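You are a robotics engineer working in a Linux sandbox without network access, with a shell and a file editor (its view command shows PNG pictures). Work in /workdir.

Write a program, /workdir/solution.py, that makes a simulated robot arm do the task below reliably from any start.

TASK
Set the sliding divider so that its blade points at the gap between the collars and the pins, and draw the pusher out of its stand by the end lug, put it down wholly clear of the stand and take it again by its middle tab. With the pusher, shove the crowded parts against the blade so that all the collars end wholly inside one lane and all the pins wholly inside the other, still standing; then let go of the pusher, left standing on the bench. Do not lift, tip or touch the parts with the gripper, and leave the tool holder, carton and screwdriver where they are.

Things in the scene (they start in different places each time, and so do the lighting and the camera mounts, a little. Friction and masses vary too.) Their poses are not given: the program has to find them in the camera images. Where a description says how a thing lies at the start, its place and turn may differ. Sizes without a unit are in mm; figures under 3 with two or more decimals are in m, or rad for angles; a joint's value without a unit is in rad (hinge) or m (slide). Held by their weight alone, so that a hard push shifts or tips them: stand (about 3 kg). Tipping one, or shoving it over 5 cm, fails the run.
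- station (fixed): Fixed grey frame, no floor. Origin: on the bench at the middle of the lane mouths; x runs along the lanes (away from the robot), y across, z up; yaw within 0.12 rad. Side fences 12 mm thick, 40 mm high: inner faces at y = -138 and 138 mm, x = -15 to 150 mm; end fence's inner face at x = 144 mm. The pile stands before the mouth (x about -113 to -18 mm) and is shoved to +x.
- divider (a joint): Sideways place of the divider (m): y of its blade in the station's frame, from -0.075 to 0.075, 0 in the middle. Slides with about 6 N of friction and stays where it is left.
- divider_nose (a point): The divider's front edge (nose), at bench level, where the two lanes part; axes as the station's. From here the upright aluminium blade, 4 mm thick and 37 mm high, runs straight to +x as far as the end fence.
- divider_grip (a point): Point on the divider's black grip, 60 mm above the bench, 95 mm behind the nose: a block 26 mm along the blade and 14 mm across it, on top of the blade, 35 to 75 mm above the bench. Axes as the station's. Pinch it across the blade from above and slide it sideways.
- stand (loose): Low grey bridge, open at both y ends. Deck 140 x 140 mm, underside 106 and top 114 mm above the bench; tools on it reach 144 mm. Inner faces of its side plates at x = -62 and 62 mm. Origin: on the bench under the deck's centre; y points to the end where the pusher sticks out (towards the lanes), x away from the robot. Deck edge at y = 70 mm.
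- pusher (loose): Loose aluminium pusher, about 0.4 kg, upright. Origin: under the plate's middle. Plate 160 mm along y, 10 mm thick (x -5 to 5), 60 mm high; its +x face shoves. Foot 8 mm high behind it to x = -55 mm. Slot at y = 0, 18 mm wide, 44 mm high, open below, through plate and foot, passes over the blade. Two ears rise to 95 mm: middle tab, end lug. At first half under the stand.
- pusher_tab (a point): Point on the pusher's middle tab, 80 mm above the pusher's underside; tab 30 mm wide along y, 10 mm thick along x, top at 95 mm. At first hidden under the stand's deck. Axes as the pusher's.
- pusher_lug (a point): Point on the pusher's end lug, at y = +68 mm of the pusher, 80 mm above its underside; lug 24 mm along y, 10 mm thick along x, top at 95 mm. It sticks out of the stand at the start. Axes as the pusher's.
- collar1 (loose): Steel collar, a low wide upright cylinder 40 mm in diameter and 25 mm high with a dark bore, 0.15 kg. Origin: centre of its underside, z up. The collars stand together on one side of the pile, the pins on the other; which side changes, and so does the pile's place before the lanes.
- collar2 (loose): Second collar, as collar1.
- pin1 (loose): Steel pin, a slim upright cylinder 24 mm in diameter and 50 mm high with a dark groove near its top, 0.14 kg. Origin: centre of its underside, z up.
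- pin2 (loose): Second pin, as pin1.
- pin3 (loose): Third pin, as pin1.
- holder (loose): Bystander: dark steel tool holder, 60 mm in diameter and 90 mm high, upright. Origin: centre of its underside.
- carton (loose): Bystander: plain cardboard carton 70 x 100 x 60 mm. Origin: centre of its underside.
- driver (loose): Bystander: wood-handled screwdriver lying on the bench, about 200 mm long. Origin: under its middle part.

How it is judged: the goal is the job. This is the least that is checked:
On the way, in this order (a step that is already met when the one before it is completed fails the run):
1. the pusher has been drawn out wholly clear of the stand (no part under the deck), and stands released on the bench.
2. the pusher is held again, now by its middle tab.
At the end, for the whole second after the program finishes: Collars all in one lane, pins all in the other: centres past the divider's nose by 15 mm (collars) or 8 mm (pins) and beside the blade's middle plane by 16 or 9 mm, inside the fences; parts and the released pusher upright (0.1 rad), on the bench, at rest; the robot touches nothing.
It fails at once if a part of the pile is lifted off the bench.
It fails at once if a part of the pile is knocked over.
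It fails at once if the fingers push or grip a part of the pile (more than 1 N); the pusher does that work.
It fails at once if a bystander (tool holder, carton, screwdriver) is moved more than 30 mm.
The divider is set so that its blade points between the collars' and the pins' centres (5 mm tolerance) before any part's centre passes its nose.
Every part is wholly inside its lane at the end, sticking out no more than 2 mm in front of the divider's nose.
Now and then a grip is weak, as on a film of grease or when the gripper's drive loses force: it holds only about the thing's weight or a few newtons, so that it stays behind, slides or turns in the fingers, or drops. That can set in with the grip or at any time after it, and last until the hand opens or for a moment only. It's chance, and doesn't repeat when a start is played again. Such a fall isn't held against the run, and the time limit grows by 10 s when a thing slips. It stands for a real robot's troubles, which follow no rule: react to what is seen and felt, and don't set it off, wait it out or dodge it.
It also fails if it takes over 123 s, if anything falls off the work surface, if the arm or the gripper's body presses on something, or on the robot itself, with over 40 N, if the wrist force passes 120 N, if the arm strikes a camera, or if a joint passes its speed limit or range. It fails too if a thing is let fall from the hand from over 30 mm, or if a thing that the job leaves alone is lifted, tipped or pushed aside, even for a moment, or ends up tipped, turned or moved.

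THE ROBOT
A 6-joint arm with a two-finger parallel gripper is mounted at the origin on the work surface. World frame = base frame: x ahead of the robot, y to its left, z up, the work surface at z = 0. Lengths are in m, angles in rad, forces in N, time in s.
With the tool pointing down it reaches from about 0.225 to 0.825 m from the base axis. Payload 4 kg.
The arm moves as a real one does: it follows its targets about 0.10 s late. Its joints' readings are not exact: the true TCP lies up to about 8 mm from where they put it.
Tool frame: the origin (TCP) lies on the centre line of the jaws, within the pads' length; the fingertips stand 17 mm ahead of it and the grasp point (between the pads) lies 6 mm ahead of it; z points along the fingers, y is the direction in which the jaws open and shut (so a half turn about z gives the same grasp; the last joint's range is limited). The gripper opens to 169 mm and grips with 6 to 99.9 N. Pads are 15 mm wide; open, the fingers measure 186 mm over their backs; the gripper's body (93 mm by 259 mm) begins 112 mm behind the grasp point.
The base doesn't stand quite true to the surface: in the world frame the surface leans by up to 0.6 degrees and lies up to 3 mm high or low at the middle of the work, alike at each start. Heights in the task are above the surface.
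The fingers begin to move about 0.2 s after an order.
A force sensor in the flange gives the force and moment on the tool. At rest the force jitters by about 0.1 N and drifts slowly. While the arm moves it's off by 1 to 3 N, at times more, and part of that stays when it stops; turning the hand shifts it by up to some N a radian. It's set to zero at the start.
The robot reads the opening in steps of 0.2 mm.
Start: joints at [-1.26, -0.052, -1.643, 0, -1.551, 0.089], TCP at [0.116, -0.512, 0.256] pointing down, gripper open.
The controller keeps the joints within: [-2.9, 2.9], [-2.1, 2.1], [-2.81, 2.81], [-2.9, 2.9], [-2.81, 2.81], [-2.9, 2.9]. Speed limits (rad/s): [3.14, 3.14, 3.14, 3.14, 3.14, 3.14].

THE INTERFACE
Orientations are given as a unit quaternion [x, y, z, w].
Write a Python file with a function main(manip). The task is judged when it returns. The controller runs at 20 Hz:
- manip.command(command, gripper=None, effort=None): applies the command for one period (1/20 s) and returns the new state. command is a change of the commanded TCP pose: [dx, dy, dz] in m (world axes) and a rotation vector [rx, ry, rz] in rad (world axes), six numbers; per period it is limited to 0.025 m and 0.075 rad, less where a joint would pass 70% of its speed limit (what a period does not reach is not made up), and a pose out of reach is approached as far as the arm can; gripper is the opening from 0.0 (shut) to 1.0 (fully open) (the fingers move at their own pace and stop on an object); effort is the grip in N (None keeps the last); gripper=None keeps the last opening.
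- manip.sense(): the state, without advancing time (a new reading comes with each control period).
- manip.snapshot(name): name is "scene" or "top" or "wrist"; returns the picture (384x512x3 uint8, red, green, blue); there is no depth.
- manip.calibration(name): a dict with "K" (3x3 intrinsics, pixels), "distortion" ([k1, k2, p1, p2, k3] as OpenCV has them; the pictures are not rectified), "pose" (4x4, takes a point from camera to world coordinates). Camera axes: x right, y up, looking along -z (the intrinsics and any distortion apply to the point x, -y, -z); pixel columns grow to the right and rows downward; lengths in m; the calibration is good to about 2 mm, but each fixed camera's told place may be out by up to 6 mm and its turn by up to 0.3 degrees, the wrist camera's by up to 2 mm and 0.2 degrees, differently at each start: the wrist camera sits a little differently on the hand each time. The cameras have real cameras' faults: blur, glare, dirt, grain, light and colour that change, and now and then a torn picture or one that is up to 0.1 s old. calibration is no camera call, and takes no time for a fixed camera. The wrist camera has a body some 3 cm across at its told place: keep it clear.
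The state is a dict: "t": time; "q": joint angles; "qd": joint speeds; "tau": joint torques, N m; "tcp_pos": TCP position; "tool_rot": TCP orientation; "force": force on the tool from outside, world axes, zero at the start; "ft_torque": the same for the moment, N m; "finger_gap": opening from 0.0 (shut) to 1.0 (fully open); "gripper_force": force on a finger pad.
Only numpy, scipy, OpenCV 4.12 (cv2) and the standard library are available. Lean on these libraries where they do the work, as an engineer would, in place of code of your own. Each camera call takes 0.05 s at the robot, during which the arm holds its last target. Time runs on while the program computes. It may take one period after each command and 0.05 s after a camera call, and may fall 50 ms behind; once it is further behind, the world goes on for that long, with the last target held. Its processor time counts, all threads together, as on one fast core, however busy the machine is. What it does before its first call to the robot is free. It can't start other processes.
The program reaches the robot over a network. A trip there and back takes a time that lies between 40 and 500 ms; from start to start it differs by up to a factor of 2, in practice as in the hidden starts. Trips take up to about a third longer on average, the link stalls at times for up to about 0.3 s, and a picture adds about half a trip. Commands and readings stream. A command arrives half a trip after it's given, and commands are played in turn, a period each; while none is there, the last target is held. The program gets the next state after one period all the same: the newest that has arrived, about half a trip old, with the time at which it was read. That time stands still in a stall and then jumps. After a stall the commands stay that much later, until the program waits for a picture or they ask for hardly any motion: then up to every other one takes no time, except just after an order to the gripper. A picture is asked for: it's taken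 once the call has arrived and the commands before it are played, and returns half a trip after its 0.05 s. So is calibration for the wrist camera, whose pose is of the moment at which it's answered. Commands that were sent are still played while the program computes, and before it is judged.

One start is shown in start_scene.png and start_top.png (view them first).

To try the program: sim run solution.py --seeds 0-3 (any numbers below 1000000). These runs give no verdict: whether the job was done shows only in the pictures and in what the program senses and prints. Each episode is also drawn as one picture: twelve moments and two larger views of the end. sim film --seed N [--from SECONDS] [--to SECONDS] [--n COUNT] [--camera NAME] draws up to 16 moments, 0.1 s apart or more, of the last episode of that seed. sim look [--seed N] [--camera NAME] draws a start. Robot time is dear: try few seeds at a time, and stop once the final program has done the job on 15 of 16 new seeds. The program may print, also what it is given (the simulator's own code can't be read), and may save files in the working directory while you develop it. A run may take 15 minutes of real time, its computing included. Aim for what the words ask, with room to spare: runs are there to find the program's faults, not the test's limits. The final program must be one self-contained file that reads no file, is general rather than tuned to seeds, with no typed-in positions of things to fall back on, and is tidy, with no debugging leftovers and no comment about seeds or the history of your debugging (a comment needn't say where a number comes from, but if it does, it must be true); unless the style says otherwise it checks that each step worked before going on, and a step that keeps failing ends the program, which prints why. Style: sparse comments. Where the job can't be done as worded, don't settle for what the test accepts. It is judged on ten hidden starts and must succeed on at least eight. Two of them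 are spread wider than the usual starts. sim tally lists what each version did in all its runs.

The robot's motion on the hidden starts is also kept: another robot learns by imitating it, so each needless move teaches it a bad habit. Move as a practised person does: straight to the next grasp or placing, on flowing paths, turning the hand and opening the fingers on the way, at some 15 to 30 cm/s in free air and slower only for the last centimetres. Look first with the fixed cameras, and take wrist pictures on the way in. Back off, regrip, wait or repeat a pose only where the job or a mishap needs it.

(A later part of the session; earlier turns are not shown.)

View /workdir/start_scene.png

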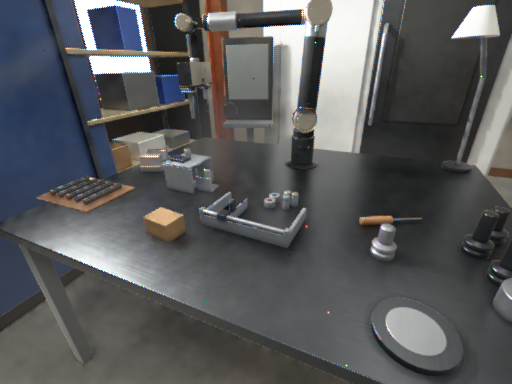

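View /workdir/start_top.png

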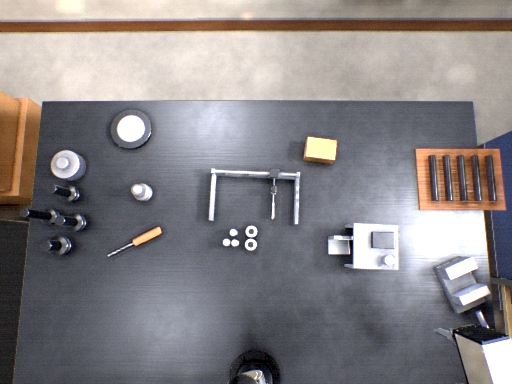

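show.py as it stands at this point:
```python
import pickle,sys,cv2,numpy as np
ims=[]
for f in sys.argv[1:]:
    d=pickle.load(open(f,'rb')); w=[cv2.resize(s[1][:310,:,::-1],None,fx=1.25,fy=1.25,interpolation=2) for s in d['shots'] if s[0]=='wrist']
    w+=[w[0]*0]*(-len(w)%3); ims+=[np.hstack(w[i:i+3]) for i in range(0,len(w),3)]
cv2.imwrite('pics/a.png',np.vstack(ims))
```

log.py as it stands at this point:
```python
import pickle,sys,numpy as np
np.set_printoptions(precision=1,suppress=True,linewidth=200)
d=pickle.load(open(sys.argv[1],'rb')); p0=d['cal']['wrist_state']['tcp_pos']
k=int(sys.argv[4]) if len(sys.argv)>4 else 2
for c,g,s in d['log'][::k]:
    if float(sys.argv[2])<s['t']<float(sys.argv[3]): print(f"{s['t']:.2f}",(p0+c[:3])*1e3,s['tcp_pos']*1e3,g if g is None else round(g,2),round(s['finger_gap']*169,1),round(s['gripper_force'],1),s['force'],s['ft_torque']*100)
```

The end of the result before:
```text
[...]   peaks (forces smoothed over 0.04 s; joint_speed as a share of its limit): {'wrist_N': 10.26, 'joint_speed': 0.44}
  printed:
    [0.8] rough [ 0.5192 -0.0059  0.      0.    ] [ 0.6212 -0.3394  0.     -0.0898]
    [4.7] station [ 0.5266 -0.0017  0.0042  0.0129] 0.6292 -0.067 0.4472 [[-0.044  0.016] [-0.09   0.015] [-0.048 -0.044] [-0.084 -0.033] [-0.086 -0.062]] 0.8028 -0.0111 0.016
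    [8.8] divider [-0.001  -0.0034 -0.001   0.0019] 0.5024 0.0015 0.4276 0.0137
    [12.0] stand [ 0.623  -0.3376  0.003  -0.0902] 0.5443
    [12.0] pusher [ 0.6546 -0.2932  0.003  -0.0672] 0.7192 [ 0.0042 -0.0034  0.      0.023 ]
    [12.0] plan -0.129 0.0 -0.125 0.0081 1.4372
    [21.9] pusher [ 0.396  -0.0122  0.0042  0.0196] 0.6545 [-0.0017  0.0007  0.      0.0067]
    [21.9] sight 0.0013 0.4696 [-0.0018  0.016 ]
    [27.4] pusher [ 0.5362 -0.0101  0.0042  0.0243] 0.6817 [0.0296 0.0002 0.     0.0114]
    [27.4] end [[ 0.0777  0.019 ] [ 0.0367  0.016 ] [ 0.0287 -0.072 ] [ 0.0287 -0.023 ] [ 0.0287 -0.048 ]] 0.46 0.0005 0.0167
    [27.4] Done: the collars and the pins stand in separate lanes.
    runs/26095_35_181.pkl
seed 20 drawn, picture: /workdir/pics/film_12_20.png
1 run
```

```bash
cd /workdir; python3 show.py runs/26051* runs/26095*; python3 log.py runs/26055* 20.5 26 1; python3 log.py runs/26095* 13 21.5 3
```

View /workdir/pics/a.png

```text
20.55 [481.2  24.9  85.7] [487.3  82.3  87.1] 0.24 40.1 0.0 [-0.6  0.8  1.2] [13.7 -4.5  1. ]
20.59 [481.2  24.   85.7] [486.8  77.6  87. ] 0.24 40.1 0.0 [-0.7  1.2  0.3] [11.1 -5.3  0.4]
20.64 [481.2  24.   85.7] [486.   70.7  86.9] 0.0 40.1 0.0 [-0.1 -0.2 -2. ] [ 6.  -6.3  2. ]
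20.69 [481.2  24.   85.7] [485.3  63.   86.9] 0.0 40.1 0.0 [ 0.7 -0.3 -0.4] [ 3.6 -1.2 -1.7]
20.72 [481.2  24.   85.7] [484.9  59.1  86.9] 0.0 40.1 0.0 [ 0.5 -0.2 -1.5] [ 2.6 -4.1 -0.1]
20.75 [481.2  24.   85.7] [484.5  53.8  86.9] 0.0 40.1 0.0 [ 0.7 -0.4 -2.4] [-2.1 -4.8  1.8]
20.84 [481.2  24.   85.7] [483.4  39.7  86.9] 0.0 40.1 0.0 [-0.1  0.1 -0.8] [ 0.2 -3.5 -1.1]
20.91 [481.2  24.   85.7] [482.4  31.   87. ] 0.0 40.1 0.0 [-0.6 -0.4 -0.9] [-2.5 -2.6 -0.1]
20.95 [481.2  24.   85.7] [481.7  27.2  87. ] 0.0 40.1 0.0 [ 0.2 -0.8 -0.8] [-10.5  -3.4  -0.3]
20.98 [481.2  24.   85.7] [481.3  25.6  87. ] 0.0 40.1 0.0 [ 0.7 -1.4 -0. ] [-11.8  -3.4  -0.9]
21.02 [481.2  24.   85.7] [480.6  23.4  87. ] 0.0 40.1 0.0 [-0.2 -0.6  0.6] [-6.9 -1.4  0.1]
21.09 [481.2  24.   85.7] [480.1  22.6  87.1] 0.0 40.1 0.0 [-0.9  0.3  0.3] [-1.1 -1.5  0.9]
21.15 [481.2  24.   85.7] [480.1  22.6  87.1] 0.0 40.1 0.0 [-0.4  0.6 -0.1] [ 2.8 -2.1 -0.5]
21.20 [481.2  24.   85.7] [480.5  22.7  87.1] 0.0 38.1 0.0 [-0.8 -0.3  0.2] [ 3.3 -2.4  1.4]
21.25 [481.2  24.   85.7] [481.1  22.8  87.1] 0.0 29.9 0.0 [-0.8 -0.4  0.1] [ 4.1 -2.9  1.6]
21.30 [481.2  24.   85.7] [481.1  22.9  87.1] 0.0 18.7 0.0 [-0.5  0.  -0. ] [ 3.2 -1.6  0.7]
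21.35 [481.2  24.   85.7] [480.7  22.9  87.1] 0.0 9.5 80.0 [-1.5  0.1 -0.4] [ -5.1 -17.   -0.4]
21.40 [481.5  24.1  86.4] [480.7  22.9  87.1] None 9.5 80.0 [-0.6  0.4 -0.2] [ 1.8 -2.7 -1.3]
21.44 [483.1  24.3  88. ] [480.7  22.9  87.1] None 9.5 80.0 [-0.4  0.3 -0.4] [-10.2  -4.   -0.3]
21.48 [486.1  24.3  88.7] [480.7  22.9  87.1] None 9.5 80.0 [-0.4  0.1 -0. ] [-2.8 -3.7 -0.2]
21.53 [489.5  24.   88.7] [480.7  22.9  87.1] None 9.5 80.0 [ 0.   0.3 -0.8] [-5.3  0.1 -0.7]
21.60 [493.   23.7  88.7] [480.7  23.   87.1] None 10.0 12.0 [-0.5 -0.6 -0.2] [-15.8  -3.4  -2.4]
21.63 [493.   23.7  88.7] [480.7  23.   87.1] None 10.0 9.9 [-0.5 -0.5 -0.3] [-14.9  -5.8  -0.4]
21.68 [493.   23.7  88.7] [480.7  23.1  87.1] None 10.0 9.5 [-0.6 -0.2 -0. ] [-15.2  -6.1  -0.7]
21.75 [493.   23.7  88.7] [480.7  23.1  87.1] None 10.0 9.4 [-0.2 -0.5 -0.4] [-16.   -6.7  -0.7]
21.78 [493.   23.7  88.7] [480.7  23.2  87.1] None 10.0 9.4 [-0.4 -1.  -0.3] [-16.7  -6.5   0.4]
21.83 [493.   23.7  88.7] [480.7  23.3  87.1] None 10.0 9.4 [-0.5 -0.7 -1.5] [-13.7  -8.4   0. ]
21.91 [493.   23.7  88.7] [481.3  23.9  88.3] None 10.0 9.4 [-4.  -0.9  0.4] [-6.4 50.7 -0.9]
21.94 [493.   23.7  88.7] [482.7  24.2  88.7] None 10.0 9.4 [-2.6 -0.6 -1.1] [-3.6 31.8  0.4]
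21.98 [493.   23.7  88.7] [485.   24.7  89.1] None 10.0 9.4 [-2.3 -1.  -0.3] [-0.5 14.2  3.1]
22.05 [493.   23.7  88.7] [490.   25.6  89.6] None 10.0 9.4 [-1.1  0.7 -0.7] [15.6  3.   0.4]
22.10 [493.   23.7  88.7] [491.8  25.4  89.8] None 10.0 9.4 [-0.2  0.2  0. ] [9.7 0.9 0.9]
22.15 [492.8  24.4  88.7] [492.   25.2  89.9] None 10.0 9.4 [-0.7  0.6 -0.3] [19.6  4.2  0.8]
22.18 [492.4  26.   88.7] [492.1  25.   89.9] None 10.0 9.4 [-0.4  0.4 -0.6] [16.3  1.9  0.6]
22.23 [492.2  26.7  88.7] [492.2  24.8  89.9] None 10.0 9.4 [-0.5  0.7 -0.7] [17.   1.7  0.5]
22.31 [492.2  26.7  88.7] [492.4  24.4  90. ] 0.24 10.0 9.4 [-0.8  0.7 -0.4] [15.9  1.   0.5]
22.36 [492.2  26.7  88.7] [492.5  24.2  90. ] 0.24 10.0 9.4 [-0.8  1.1 -0.2] [16.2  1.1 -0.2]
22.39 [492.2  26.7  88.7] [492.5  24.1  90. ] 0.24 10.0 9.4 [-0.7  1.1 -0.4] [16.2  0.9 -0.8]
22.41 [492.2  26.7  88.7] [492.5  24.   90. ] 0.24 10.0 9.4 [-0.4  1.  -0.4] [16.5  0.5 -0.2]
22.46 [492.2  26.7  88.7] [492.6  23.8  90. ] 0.24 10.0 9.4 [-0.4  0.8 -0.6] [17.7  0.7 -0.7]
22.55 [492.2  26.7  88.7] [492.6  23.7  90. ] 0.24 10.0 9.4 [-0.4  0.6 -0.5] [ 7.   1.  -1.2]
22.56 [492.2  26.7  88.7] [492.6  23.7  90. ] 0.24 10.0 9.4 [-0.4  0.5 -0.3] [ 9.8  0.2 -0.1]
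22.61 [492.2  26.7  88.7] [492.6  23.7  90.1] 0.24 10.0 9.4 [-0.6 -0.2 -0.5] [-7.9 -1.8  0.2]
22.69 [492.2  26.7  88.7] [492.6  23.7  90.1] 0.24 10.0 9.4 [-0.4 -0.2 -0.6] [-6.  -2.3  1.3]
22.73 [492.2  26.7  88.7] [492.6  24.   90.1] 0.24 10.0 9.4 [-0.2  0.1  0. ] [-14.4  -6.    0.9]
22.80 [492.2  26.7  88.7] [492.6  24.5  90.1] 0.24 10.0 9.4 [-0.4 -0.6  0.1] [-17.5  -7.6   0.9]
22.85 [492.2  26.7  88.7] [492.5  24.9  90.1] 0.24 11.7 0.0 [-1.  -0.   0.1] [-3.4 -2.1  1.3]
22.90 [492.2  26.7  88.7] [492.5  25.2  90.1] 0.24 20.2 0.0 [-0.9  0.4  0.6] [ 4.3 -1.6  2.1]
22.95 [492.2  26.7  88.7] [492.7  25.7  90.1] None 31.1 0.0 [-1.   0.4  0.8] [ 2.5 -2.9  2.5]
23.00 [492.2  26.7  88.7] [492.8  26.1  90.1] None 36.8 0.0 [-0.6  0.6  0. ] [ 1.7 -3.4  0.6]
23.02 [492.2  26.7  88.7] [492.8  26.2  90.1] None 38.1 0.0 [-0.8  0.6  0.3] [ 0.7 -3.8  0.8]
23.07 [492.2  26.7  88.7] [492.7  26.6  90.2] None 39.3 0.0 [-0.3  0.6  0.6] [ 2.1 -4.3  0.7]
23.75 [492.3  26.2  88.4] [491.8  27.5  90.2] 0.24 40.1 0.0 [ 0.   0.2 -0.3] [ 1.6 -4.   0.7]
23.81 [492.3  24.9  87.2] [491.8  27.5  90.1] 0.24 40.1 0.0 [-0.2  0.1 -0.3] [ 0.8 -4.5  0. ]
23.84 [492.4  23.6  86.1] [491.8  27.5  90.1] 0.24 40.1 0.0 [-0.1  0.1 -0.4] [ 0.6 -4.  -0.4]
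23.89 [492.4  23.1  85.7] [491.7  27.5  90.1] 0.24 40.1 0.0 [-0.1  0.2 -0.2] [ 1.3 -3.9 -0.8]
23.95 [492.4  23.1  85.7] [491.7  27.5  90.1] 0.0 40.1 0.0 [-0.2 -0.  -0.3] [ 1.4 -3.5  0.1]
24.01 [492.4  23.1  85.7] [491.7  27.5  90.1] 0.0 40.1 0.0 [-0.3  0.3 -0.3] [ 1.2 -4.3 -0.4]
24.06 [492.4  23.1  85.7] [491.7  27.5  90.1] 0.0 40.1 0.0 [-0.3  0.2 -0.3] [ 1.7 -3.8 -0.3]
24.11 [492.4  23.1  85.7] [491.7  27.5  90.1] 0.0 40.1 0.0 [ 0.   0.4 -0.3] [ 2.  -4.5 -0.1]
24.15 [492.4  23.1  85.7] [491.7  27.5  90. ] 0.0 40.1 0.0 [-0.2  0.1  0.1] [ 1.5 -4.7 -0. ]
24.17 [492.4  23.1  85.7] [491.6  27.5  90. ] 0.0 40.1 0.0 [ 0.3  0.6 -0.1] [ 3.8 -5.6 -0.6]
24.22 [492.4  23.1  85.7] [491.3  26.9  89.6] 0.0 40.1 0.0 [0.  0.6 0.1] [ 5.3 -2.1 -1.8]
24.28 [492.4  23.1  85.7] [491.3  25.4  88.9] 0.0 40.1 0.0 [ 1.1 -0.6  0.5] [ 2.  -0.2 -1.2]
24.34 [492.4  23.1  85.7] [491.5  24.2  88.4] 0.0 40.1 0.0 [-0.1 -0.3  0.6] [ 1.5 -2.7  1.1]
24.42 [492.4  23.1  85.7] [491.7  23.   88.1] 0.0 40.1 0.0 [-0.4  0.8  0.6] [ 0.7 -2.2 -1.8]
24.45 [492.4  23.1  85.7] [491.8  22.6  88. ] 0.0 40.1 0.0 [-0.   0.7  0.9] [ 1.9 -2.  -0.9]
24.49 [492.4  23.1  85.7] [491.9  22.1  87.9] 0.0 38.1 0.0 [ 0.  -0.7  0.7] [-7.8 -3.6 -1.9]
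24.54 [492.4  23.1  85.7] [491.9  22.1  87.7] 0.0 29.9 0.0 [0.1 0.7 0.2] [ 3.1 -3.1 -2. ]
24.59 [492.4  23.1  85.7] [492.   22.1  87.6] 0.0 18.7 0.0 [-0.   0.4  0.4] [ 2.1 -3.  -0.6]
24.66 [492.4  23.1  85.7] [492.1  22.2  87.5] 0.0 9.5 80.0 [-0.   0.5  2.8] [ 5.7 -0.2 -0.7]
24.68 [492.8  23.2  86.5] [492.1  22.2  87.5] None 9.5 80.0 [-0.3  0.1  2.9] [-3.2 -1.2 -0.6]
24.73 [494.3  23.5  88. ] [492.1  22.2  87.5] None 9.5 80.0 [-0.3  0.4  3.6] [-0.8 -0.1 -1. ]
24.81 [497.1  23.4  88.7] [492.1  22.2  87.5] None 9.5 80.0 [-0.6  0.6  4.6] [ 2.6  0.9 -1.4]
24.83 [500.6  23.1  88.7] [492.1  22.2  87.5] None 9.5 80.0 [-0.2  0.4  5.2] [ 2.7  0.4 -1.3]
24.85 [504.   22.9  88.7] [492.1  22.2  87.5] None 9.5 80.0 [-0.3  0.5  5.3] [ 3.6  1.1 -1.3]
24.90 [507.5  22.6  88.7] [492.1  22.2  87.5] None 9.5 80.0 [-0.4  0.4  5.7] [ 3.   0.6 -1.4]
24.98 [510.9  22.3  88.7] [492.1  22.2  87.5] None 9.5 80.0 [-0.3  0.5  6.4] [ 3.9  1.  -1.7]
25.03 [514.4  22.1  88.7] [492.1  22.2  87.5] None 9.5 80.0 [-0.2  0.4  6.6] [ 3.3  0.5 -1.3]
25.06 [517.8  21.8  88.7] [492.1  22.2  87.5] None 9.5 80.0 [-0.3  0.4  6.6] [ 3.3  0.5 -1.2]
25.10 [521.3  21.5  88.7] [492.1  22.2  87.5] None 9.5 80.0 [-0.6  0.5  7.6] [ 0.3 -1.4 -1. ]
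25.20 [524.7  21.3  88.7] [492.5  22.2  87.5] None 9.5 80.0 [-1.4 -0.  -1.4] [-5.7 -4.7  0.3]
25.27 [528.2  21.   88.7] [495.   22.4  87.6] None 9.5 80.0 [-2.  -0.2 -2.2] [ 4.7 33.7 -0.4]
25.31 [531.6  20.7  88.7] [497.8  22.7  87.6] None 9.5 80.0 [-0.4 -0.  -4.4] [ 8.1 -1.2  0.6]
25.36 [535.1  20.5  88.7] [500.9  23.   87.7] None 9.5 80.0 [-2.1 -0.3 -4.1] [ -6.5  25.7 -10.4]
25.41 [538.5  20.2  88.7] [504.3  23.4  87.8] None 9.5 80.0 [-1.2  2.4 -5.1] [24.5  0.8 -0.3]
25.46 [542.   19.9  88.7] [508.   23.   88.1] None 9.5 80.0 [-2.3 -0.6 -3.5] [-0.9 44.   1.4]
25.51 [545.4  19.7  88.7] [511.8  22.6  88.4] None 9.5 80.0 [-2.  -0.2 -3.7] [ 2.7 18.2 -0.4]
25.56 [548.8  19.4  88.7] [515.7  22.2  88.7] None 9.5 80.0 [-1.  -0.2 -5.6] [ 1.9 15.5 -1.3]
25.61 [552.3  19.1  88.7] [519.3  21.7  89. ] None 9.5 80.0 [-1.3 -0.3 -4.4] [ 4.1 34.1  1.1]
25.66 [555.7  18.9  88.7] [522.8  21.3  89.2] None 9.5 80.0 [-2.2  0.9 -5. ] [ 0.1 23.8 -0. ]
25.71 [559.2  18.6  88.6] [526.4  20.9  89.4] None 9.5 80.0 [-3.9 -0.2 -4.3] [ 1.2 25.8  2.2]
25.75 [562.6  18.3  88.6] [529.4  20.6  89.5] None 9.5 80.0 [-3.2 -0.7 -4.9] [ 1.2 25.   3.9]
25.79 [566.1  18.   88.5] [532.5  20.2  89.7] None 9.5 80.0 [-1.9 -0.1 -3.6] [ 2.7 25.2  2.3]
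25.87 [569.5  17.8  88.5] [537.9  19.7  89.8] None 9.5 80.0 [-0.7  1.  -4.7] [ 0.1 25.7 -1.6]
25.91 [573.   17.5  88.4] [541.   19.5  89.9] None 9.5 80.0 [-2.8  0.4 -4.3] [ 3.2 31.1  2. ]
25.96 [576.4  17.2  88.3] [544.6  19.2  89.9] None 9.5 80.0 [-1.4 -0.1 -4.4] [ 3.8 27.1 -0.1]
13.18 [ 659.8 -224.2   89.6] [ 658.7 -224.2  116.1] 0.24 40.1 0.0 [ 1.3  0.9 -1.6] [-3.5 -3.9 -3.4]
13.32 [ 659.8 -224.3   86.4] [ 658.9 -225.3  101. ] 0.0 40.1 0.0 [0.5 1.  0.2] [ 3.1 -2.5 -1.9]
13.47 [ 659.8 -224.3   86.4] [ 659.4 -225.4   93.2] 0.0 40.1 0.0 [1.3 0.3 1.1] [ 3.9 -2.9 -3. ]
13.62 [ 659.8 -224.3   86.4] [ 659.1 -225.3   88.1] 0.0 40.1 0.0 [0.  0.9 0.5] [ 2.6 -0.9 -1.7]
13.78 [ 659.8 -224.3   86.4] [ 659.4 -225.2   88. ] 0.0 31.4 0.0 [0.7 0.4 0.9] [ 3.  -2.7 -2.4]
13.93 [ 659.8 -224.3   86.4] [ 659.4 -224.9   88. ] 0.0 9.5 80.0 [0.3 0.1 0.7] [-9.   2.7 -2. ]
14.07 [ 654.7 -219.9   88.6] [ 659.5 -224.9   88. ] None 9.7 65.6 [ 0.7  0.  -0. ] [-11.1  -8.3  -2.3]
14.22 [ 649.6 -215.5   90.8] [ 659.5 -224.8   87.9] None 9.7 41.3 [ 0.8 -0.2  4.9] [-15.8 -14.5  -5.6]
14.38 [ 643.2 -210.3   92.4] [ 654.9 -221.1   87.6] None 9.7 41.3 [ 1.7  0.5 -0.7] [ -7.4 -16.3  -1.4]
14.53 [ 633.4 -203.    92.4] [ 648.9 -216.2   89.2] None 9.7 41.3 [ 0.8  0.9 -3.6] [-2.6 -8.6 -1.7]
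14.67 [ 625.2 -197.6   92.5] [ 643.4 -211.6   91.4] None 9.7 41.3 [ 1.6 -0.4 -1.2] [ -4.2 -11.1  -3.6]
14.82 [ 617.8 -193.    92.5] [ 633.5 -204.2   91.7] None 9.7 41.3 [-1.7  1.2 -1.3] [ 1.2 -2.4 -2.9]
14.97 [ 611.4 -189.3   92.5] [ 625.5 -198.5   91.8] None 9.7 41.3 [ 0.9  0.1 -1.3] [-0.3 -3.7 -2.4]
15.12 [ 605.6 -186.4   92.5] [ 617.5 -193.5   91.9] None 9.7 41.3 [-1.9 -0.6 -1.7] [ 0.5 -1.4 -2.9]
15.26 [ 600.2 -183.8   92.5] [ 611.6 -190.2   92. ] None 9.7 41.3 [ 0.2 -0.9 -2.8] [-4.  -2.2 -2.9]
15.43 [ 595.5 -181.8   92.5] [ 605.  -186.7   92. ] None 9.7 41.3 [-0.5  0.  -1.4] [-1.6 -2.5 -3.3]
15.57 [ 591.  -179.9   92.5] [ 599.9 -184.3   92.1] None 9.7 41.3 [-1.2  0.5 -2.9] [-1.5 -2.7 -2.7]
15.71 [ 586.7 -178.4   92.5] [ 595.2 -182.2   92.1] None 9.7 41.3 [-0.8 -0.6 -2.3] [-1.6 -1.5 -2.6]
15.86 [ 582.6 -177.1   92.5] [ 590.7 -180.3   92.1] None 9.7 41.3 [-1.6  0.  -1.4] [-3.5 -0.9 -2.9]
16.01 [ 578.6 -175.9   92.5] [ 586.6 -178.8   92.6] None 9.7 41.3 [-1.2 -0.6 -2.7] [-1.6 -1.2 -2.4]
16.18 [ 574.6 -174.9   92.5] [ 582.5 -177.5   93.4] None 9.7 41.3 [-1.8  0.5 -3.1] [-2.  -1.9 -2.7]
16.32 [ 570.5 -174.    92.6] [ 578.6 -176.4   93.7] None 9.7 41.3 [-2.5 -1.2 -1.9] [-2.  -1.1 -3.2]
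16.46 [ 566.2 -173.2   92.6] [ 575.2 -175.5   93.8] None 9.7 41.3 [-2.7 -1.1 -1.8] [-3.3  0.8 -2.1]
16.62 [ 561.3 -172.6   92.6] [ 570.7 -174.4   93.9] None 9.7 41.3 [-1.  -0.9 -1.8] [-2.8  0.3 -3.2]
16.76 [ 556.5 -172.2   92.6] [ 566.9 -173.6   93.9] None 9.7 41.3 [-2.2 -0.8 -2.2] [-4.1 -0.7 -2.3]
16.93 [ 551.7 -172.    92.6] [ 561.8 -172.5   93.9] None 9.7 41.3 [-2.  -2.8 -1.7] [-4.5 -0.1 -2.6]
17.04 [ 546.6 -172.1   92.6] [ 558.2 -171.7   94. ] None 9.7 41.3 [-2.5 -0.4 -0.9] [-2.1  1.2 -4.7]
17.23 [ 541.1 -172.5   92.6] [ 552.4 -171.1   94. ] None 9.7 41.3 [-2.  -1.8 -1.2] [-5.9  2.2 -4.6]
17.38 [ 534.9 -173.3   92.6] [ 547.4 -171.1   94. ] None 9.7 41.3 [-2.3 -3.7 -2.3] [-6.   0.9 -3.4]
17.52 [ 527.1 -174.7   92.7] [ 542.3 -171.5   94.1] None 9.7 41.3 [-3.  -3.  -2.6] [-7.2  0.8 -4.9]
17.68 [ 516.9 -176.6   92.7] [ 535.9 -172.2   94.1] None 9.7 41.3 [-2.2 -1.8 -0.7] [-9.6  1.2 -3.9]
17.81 [ 503.2 -178.1   92.7] [ 529.3 -173.3   94.1] None 9.7 41.3 [-2.4 -2.7 -1.4] [-9.3 -1.  -4.1]
17.97 [ 484.5 -176.6   92.8] [ 519.3 -175.2   94.2] None 9.7 41.3 [-2.  -3.3 -0.6] [-9.6 -4.1 -3.2]
18.12 [ 463.8 -170.8   92.8] [ 505.6 -177.    94.3] None 9.7 41.3 [-3.6 -4.3 -1.6] [-10.5  -8.2  -2.2]
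18.26 [ 444.3 -162.6   92.8] [ 489.9 -176.4   94.3] None 9.7 41.3 [-2.9 -3.5 -1.2] [-10.8  -5.9  -1.4]
18.43 [ 427.5 -153.4   92.8] [ 467.6 -171.4   94.4] None 9.7 41.3 [-3.7 -4.5 -1.2] [-5.4 -1.  -0.6]
18.57 [ 413.2 -144.    92.9] [ 448.1 -164.3   94.6] None 9.7 41.3 [-3.7 -2.3 -0.7] [-9.5  3.8 -1.9]
18.73 [ 400.2 -134.    92.9] [ 430.8 -155.4   94.7] None 9.7 41.3 [-4.8 -3.7 -2.1] [-5.7  2.3 -1.4]
18.88 [ 387.9 -122.9   92.9] [ 416.1 -146.1   94.7] None 9.7 41.3 [-3.  -3.3 -2.3] [-4.6 -0.5 -0.8]
19.02 [ 376.  -110.2   92.9] [ 402.9 -136.2   94.8] None 9.7 41.3 [-2.3 -3.5 -2.3] [-3.5 -2.2  0.7]
19.15 [363.9 -94.9  93. ] [ 392.6 -127.2   94.8] None 9.7 41.3 [-2.2 -2.9 -2.6] [-4.5 -2.3  0.7]
19.32 [350.9 -74.9  93. ] [ 379.3 -113.6   94.8] None 9.7 41.3 [-1.3 -4.3 -1.4] [-5.8 -2.   1.2]
19.48 [339.5 -53.5  93. ] [366.7 -98.   94.9] None 9.7 41.3 [-4.1 -1.5 -1.9] [-8.6 -5.2 -1.2]
19.62 [329.4 -30.9  93.1] [354.5 -79.8  94.9] None 9.7 41.3 [-3.  -3.2 -2. ] [-3.3 -0.7 -0.2]
19.77 [321.6  -7.7  93.2] [342.8 -58.6  95. ] None 9.7 41.3 [-2.3 -3.  -2.5] [ 0.  -1.7 -1.4]
19.93 [320.7  13.9  93.2] [331.9 -35.   95.1] None 9.7 41.3 [-1.6  0.2 -0.9] [-0.1 -1.4 -0.5]
20.07 [328.5  29.6  93.3] [324.  -13.1  95.1] None 9.7 41.3 [-2.6 -0.8 -1. ] [ 2.8  0.3 -1.8]
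20.23 [341.   39.7  93.4] [320.1  10.8  95.1] None 9.7 41.3 [-1.4 -1.8 -0.2] [-16.6  -6.6   0.3]
20.37 [355.5  46.6  93.4] [324.1  26.3  93.5] None 9.7 41.3 [-1.9 -1.1 -1.1] [ 6.  -2.3  1.4]
20.52 [371.1  51.5  93.5] [336.5  38.1  93.6] None 9.7 41.3 [ 0.2 -0.4 -1.8] [ 7.1 -7.   1.7]
20.68 [386.3  54.6  93.5] [350.7  45.5  93.7] None 9.7 41.3 [-1.6 -0.8 -4. ] [ 6.  -9.7  2.5]
20.82 [394.1  55.7  90.6] [366.   50.7  93.8] None 9.7 41.3 [-1.5  1.  -1.6] [ 4.6 -7.5  0.6]
20.96 [397.5  56.2  87.6] [379.6  54.3  93.9] 0.24 9.7 41.3 [ 0.6 -0.4 -2.4] [  4.6 -12.4  -1.1]
21.12 [397.5  56.2  87.6] [390.8  56.5  91.9] 0.24 9.7 41.3 [ 1.8  0.8 -1. ] [13.3 -9.2 -1.8]
21.27 [397.5  56.2  87.6] [395.3  56.6  88.7] 0.24 9.7 41.3 [ 1.   1.  -2.1] [ 11.4 -11.9  -2.4]
21.40 [397.5  56.2  87.6] [396.3  56.2  88.8] 0.24 13.9 0.0 [-0.2  0.2 -0.1] [ 2.6 -0.6 -1.5]
```

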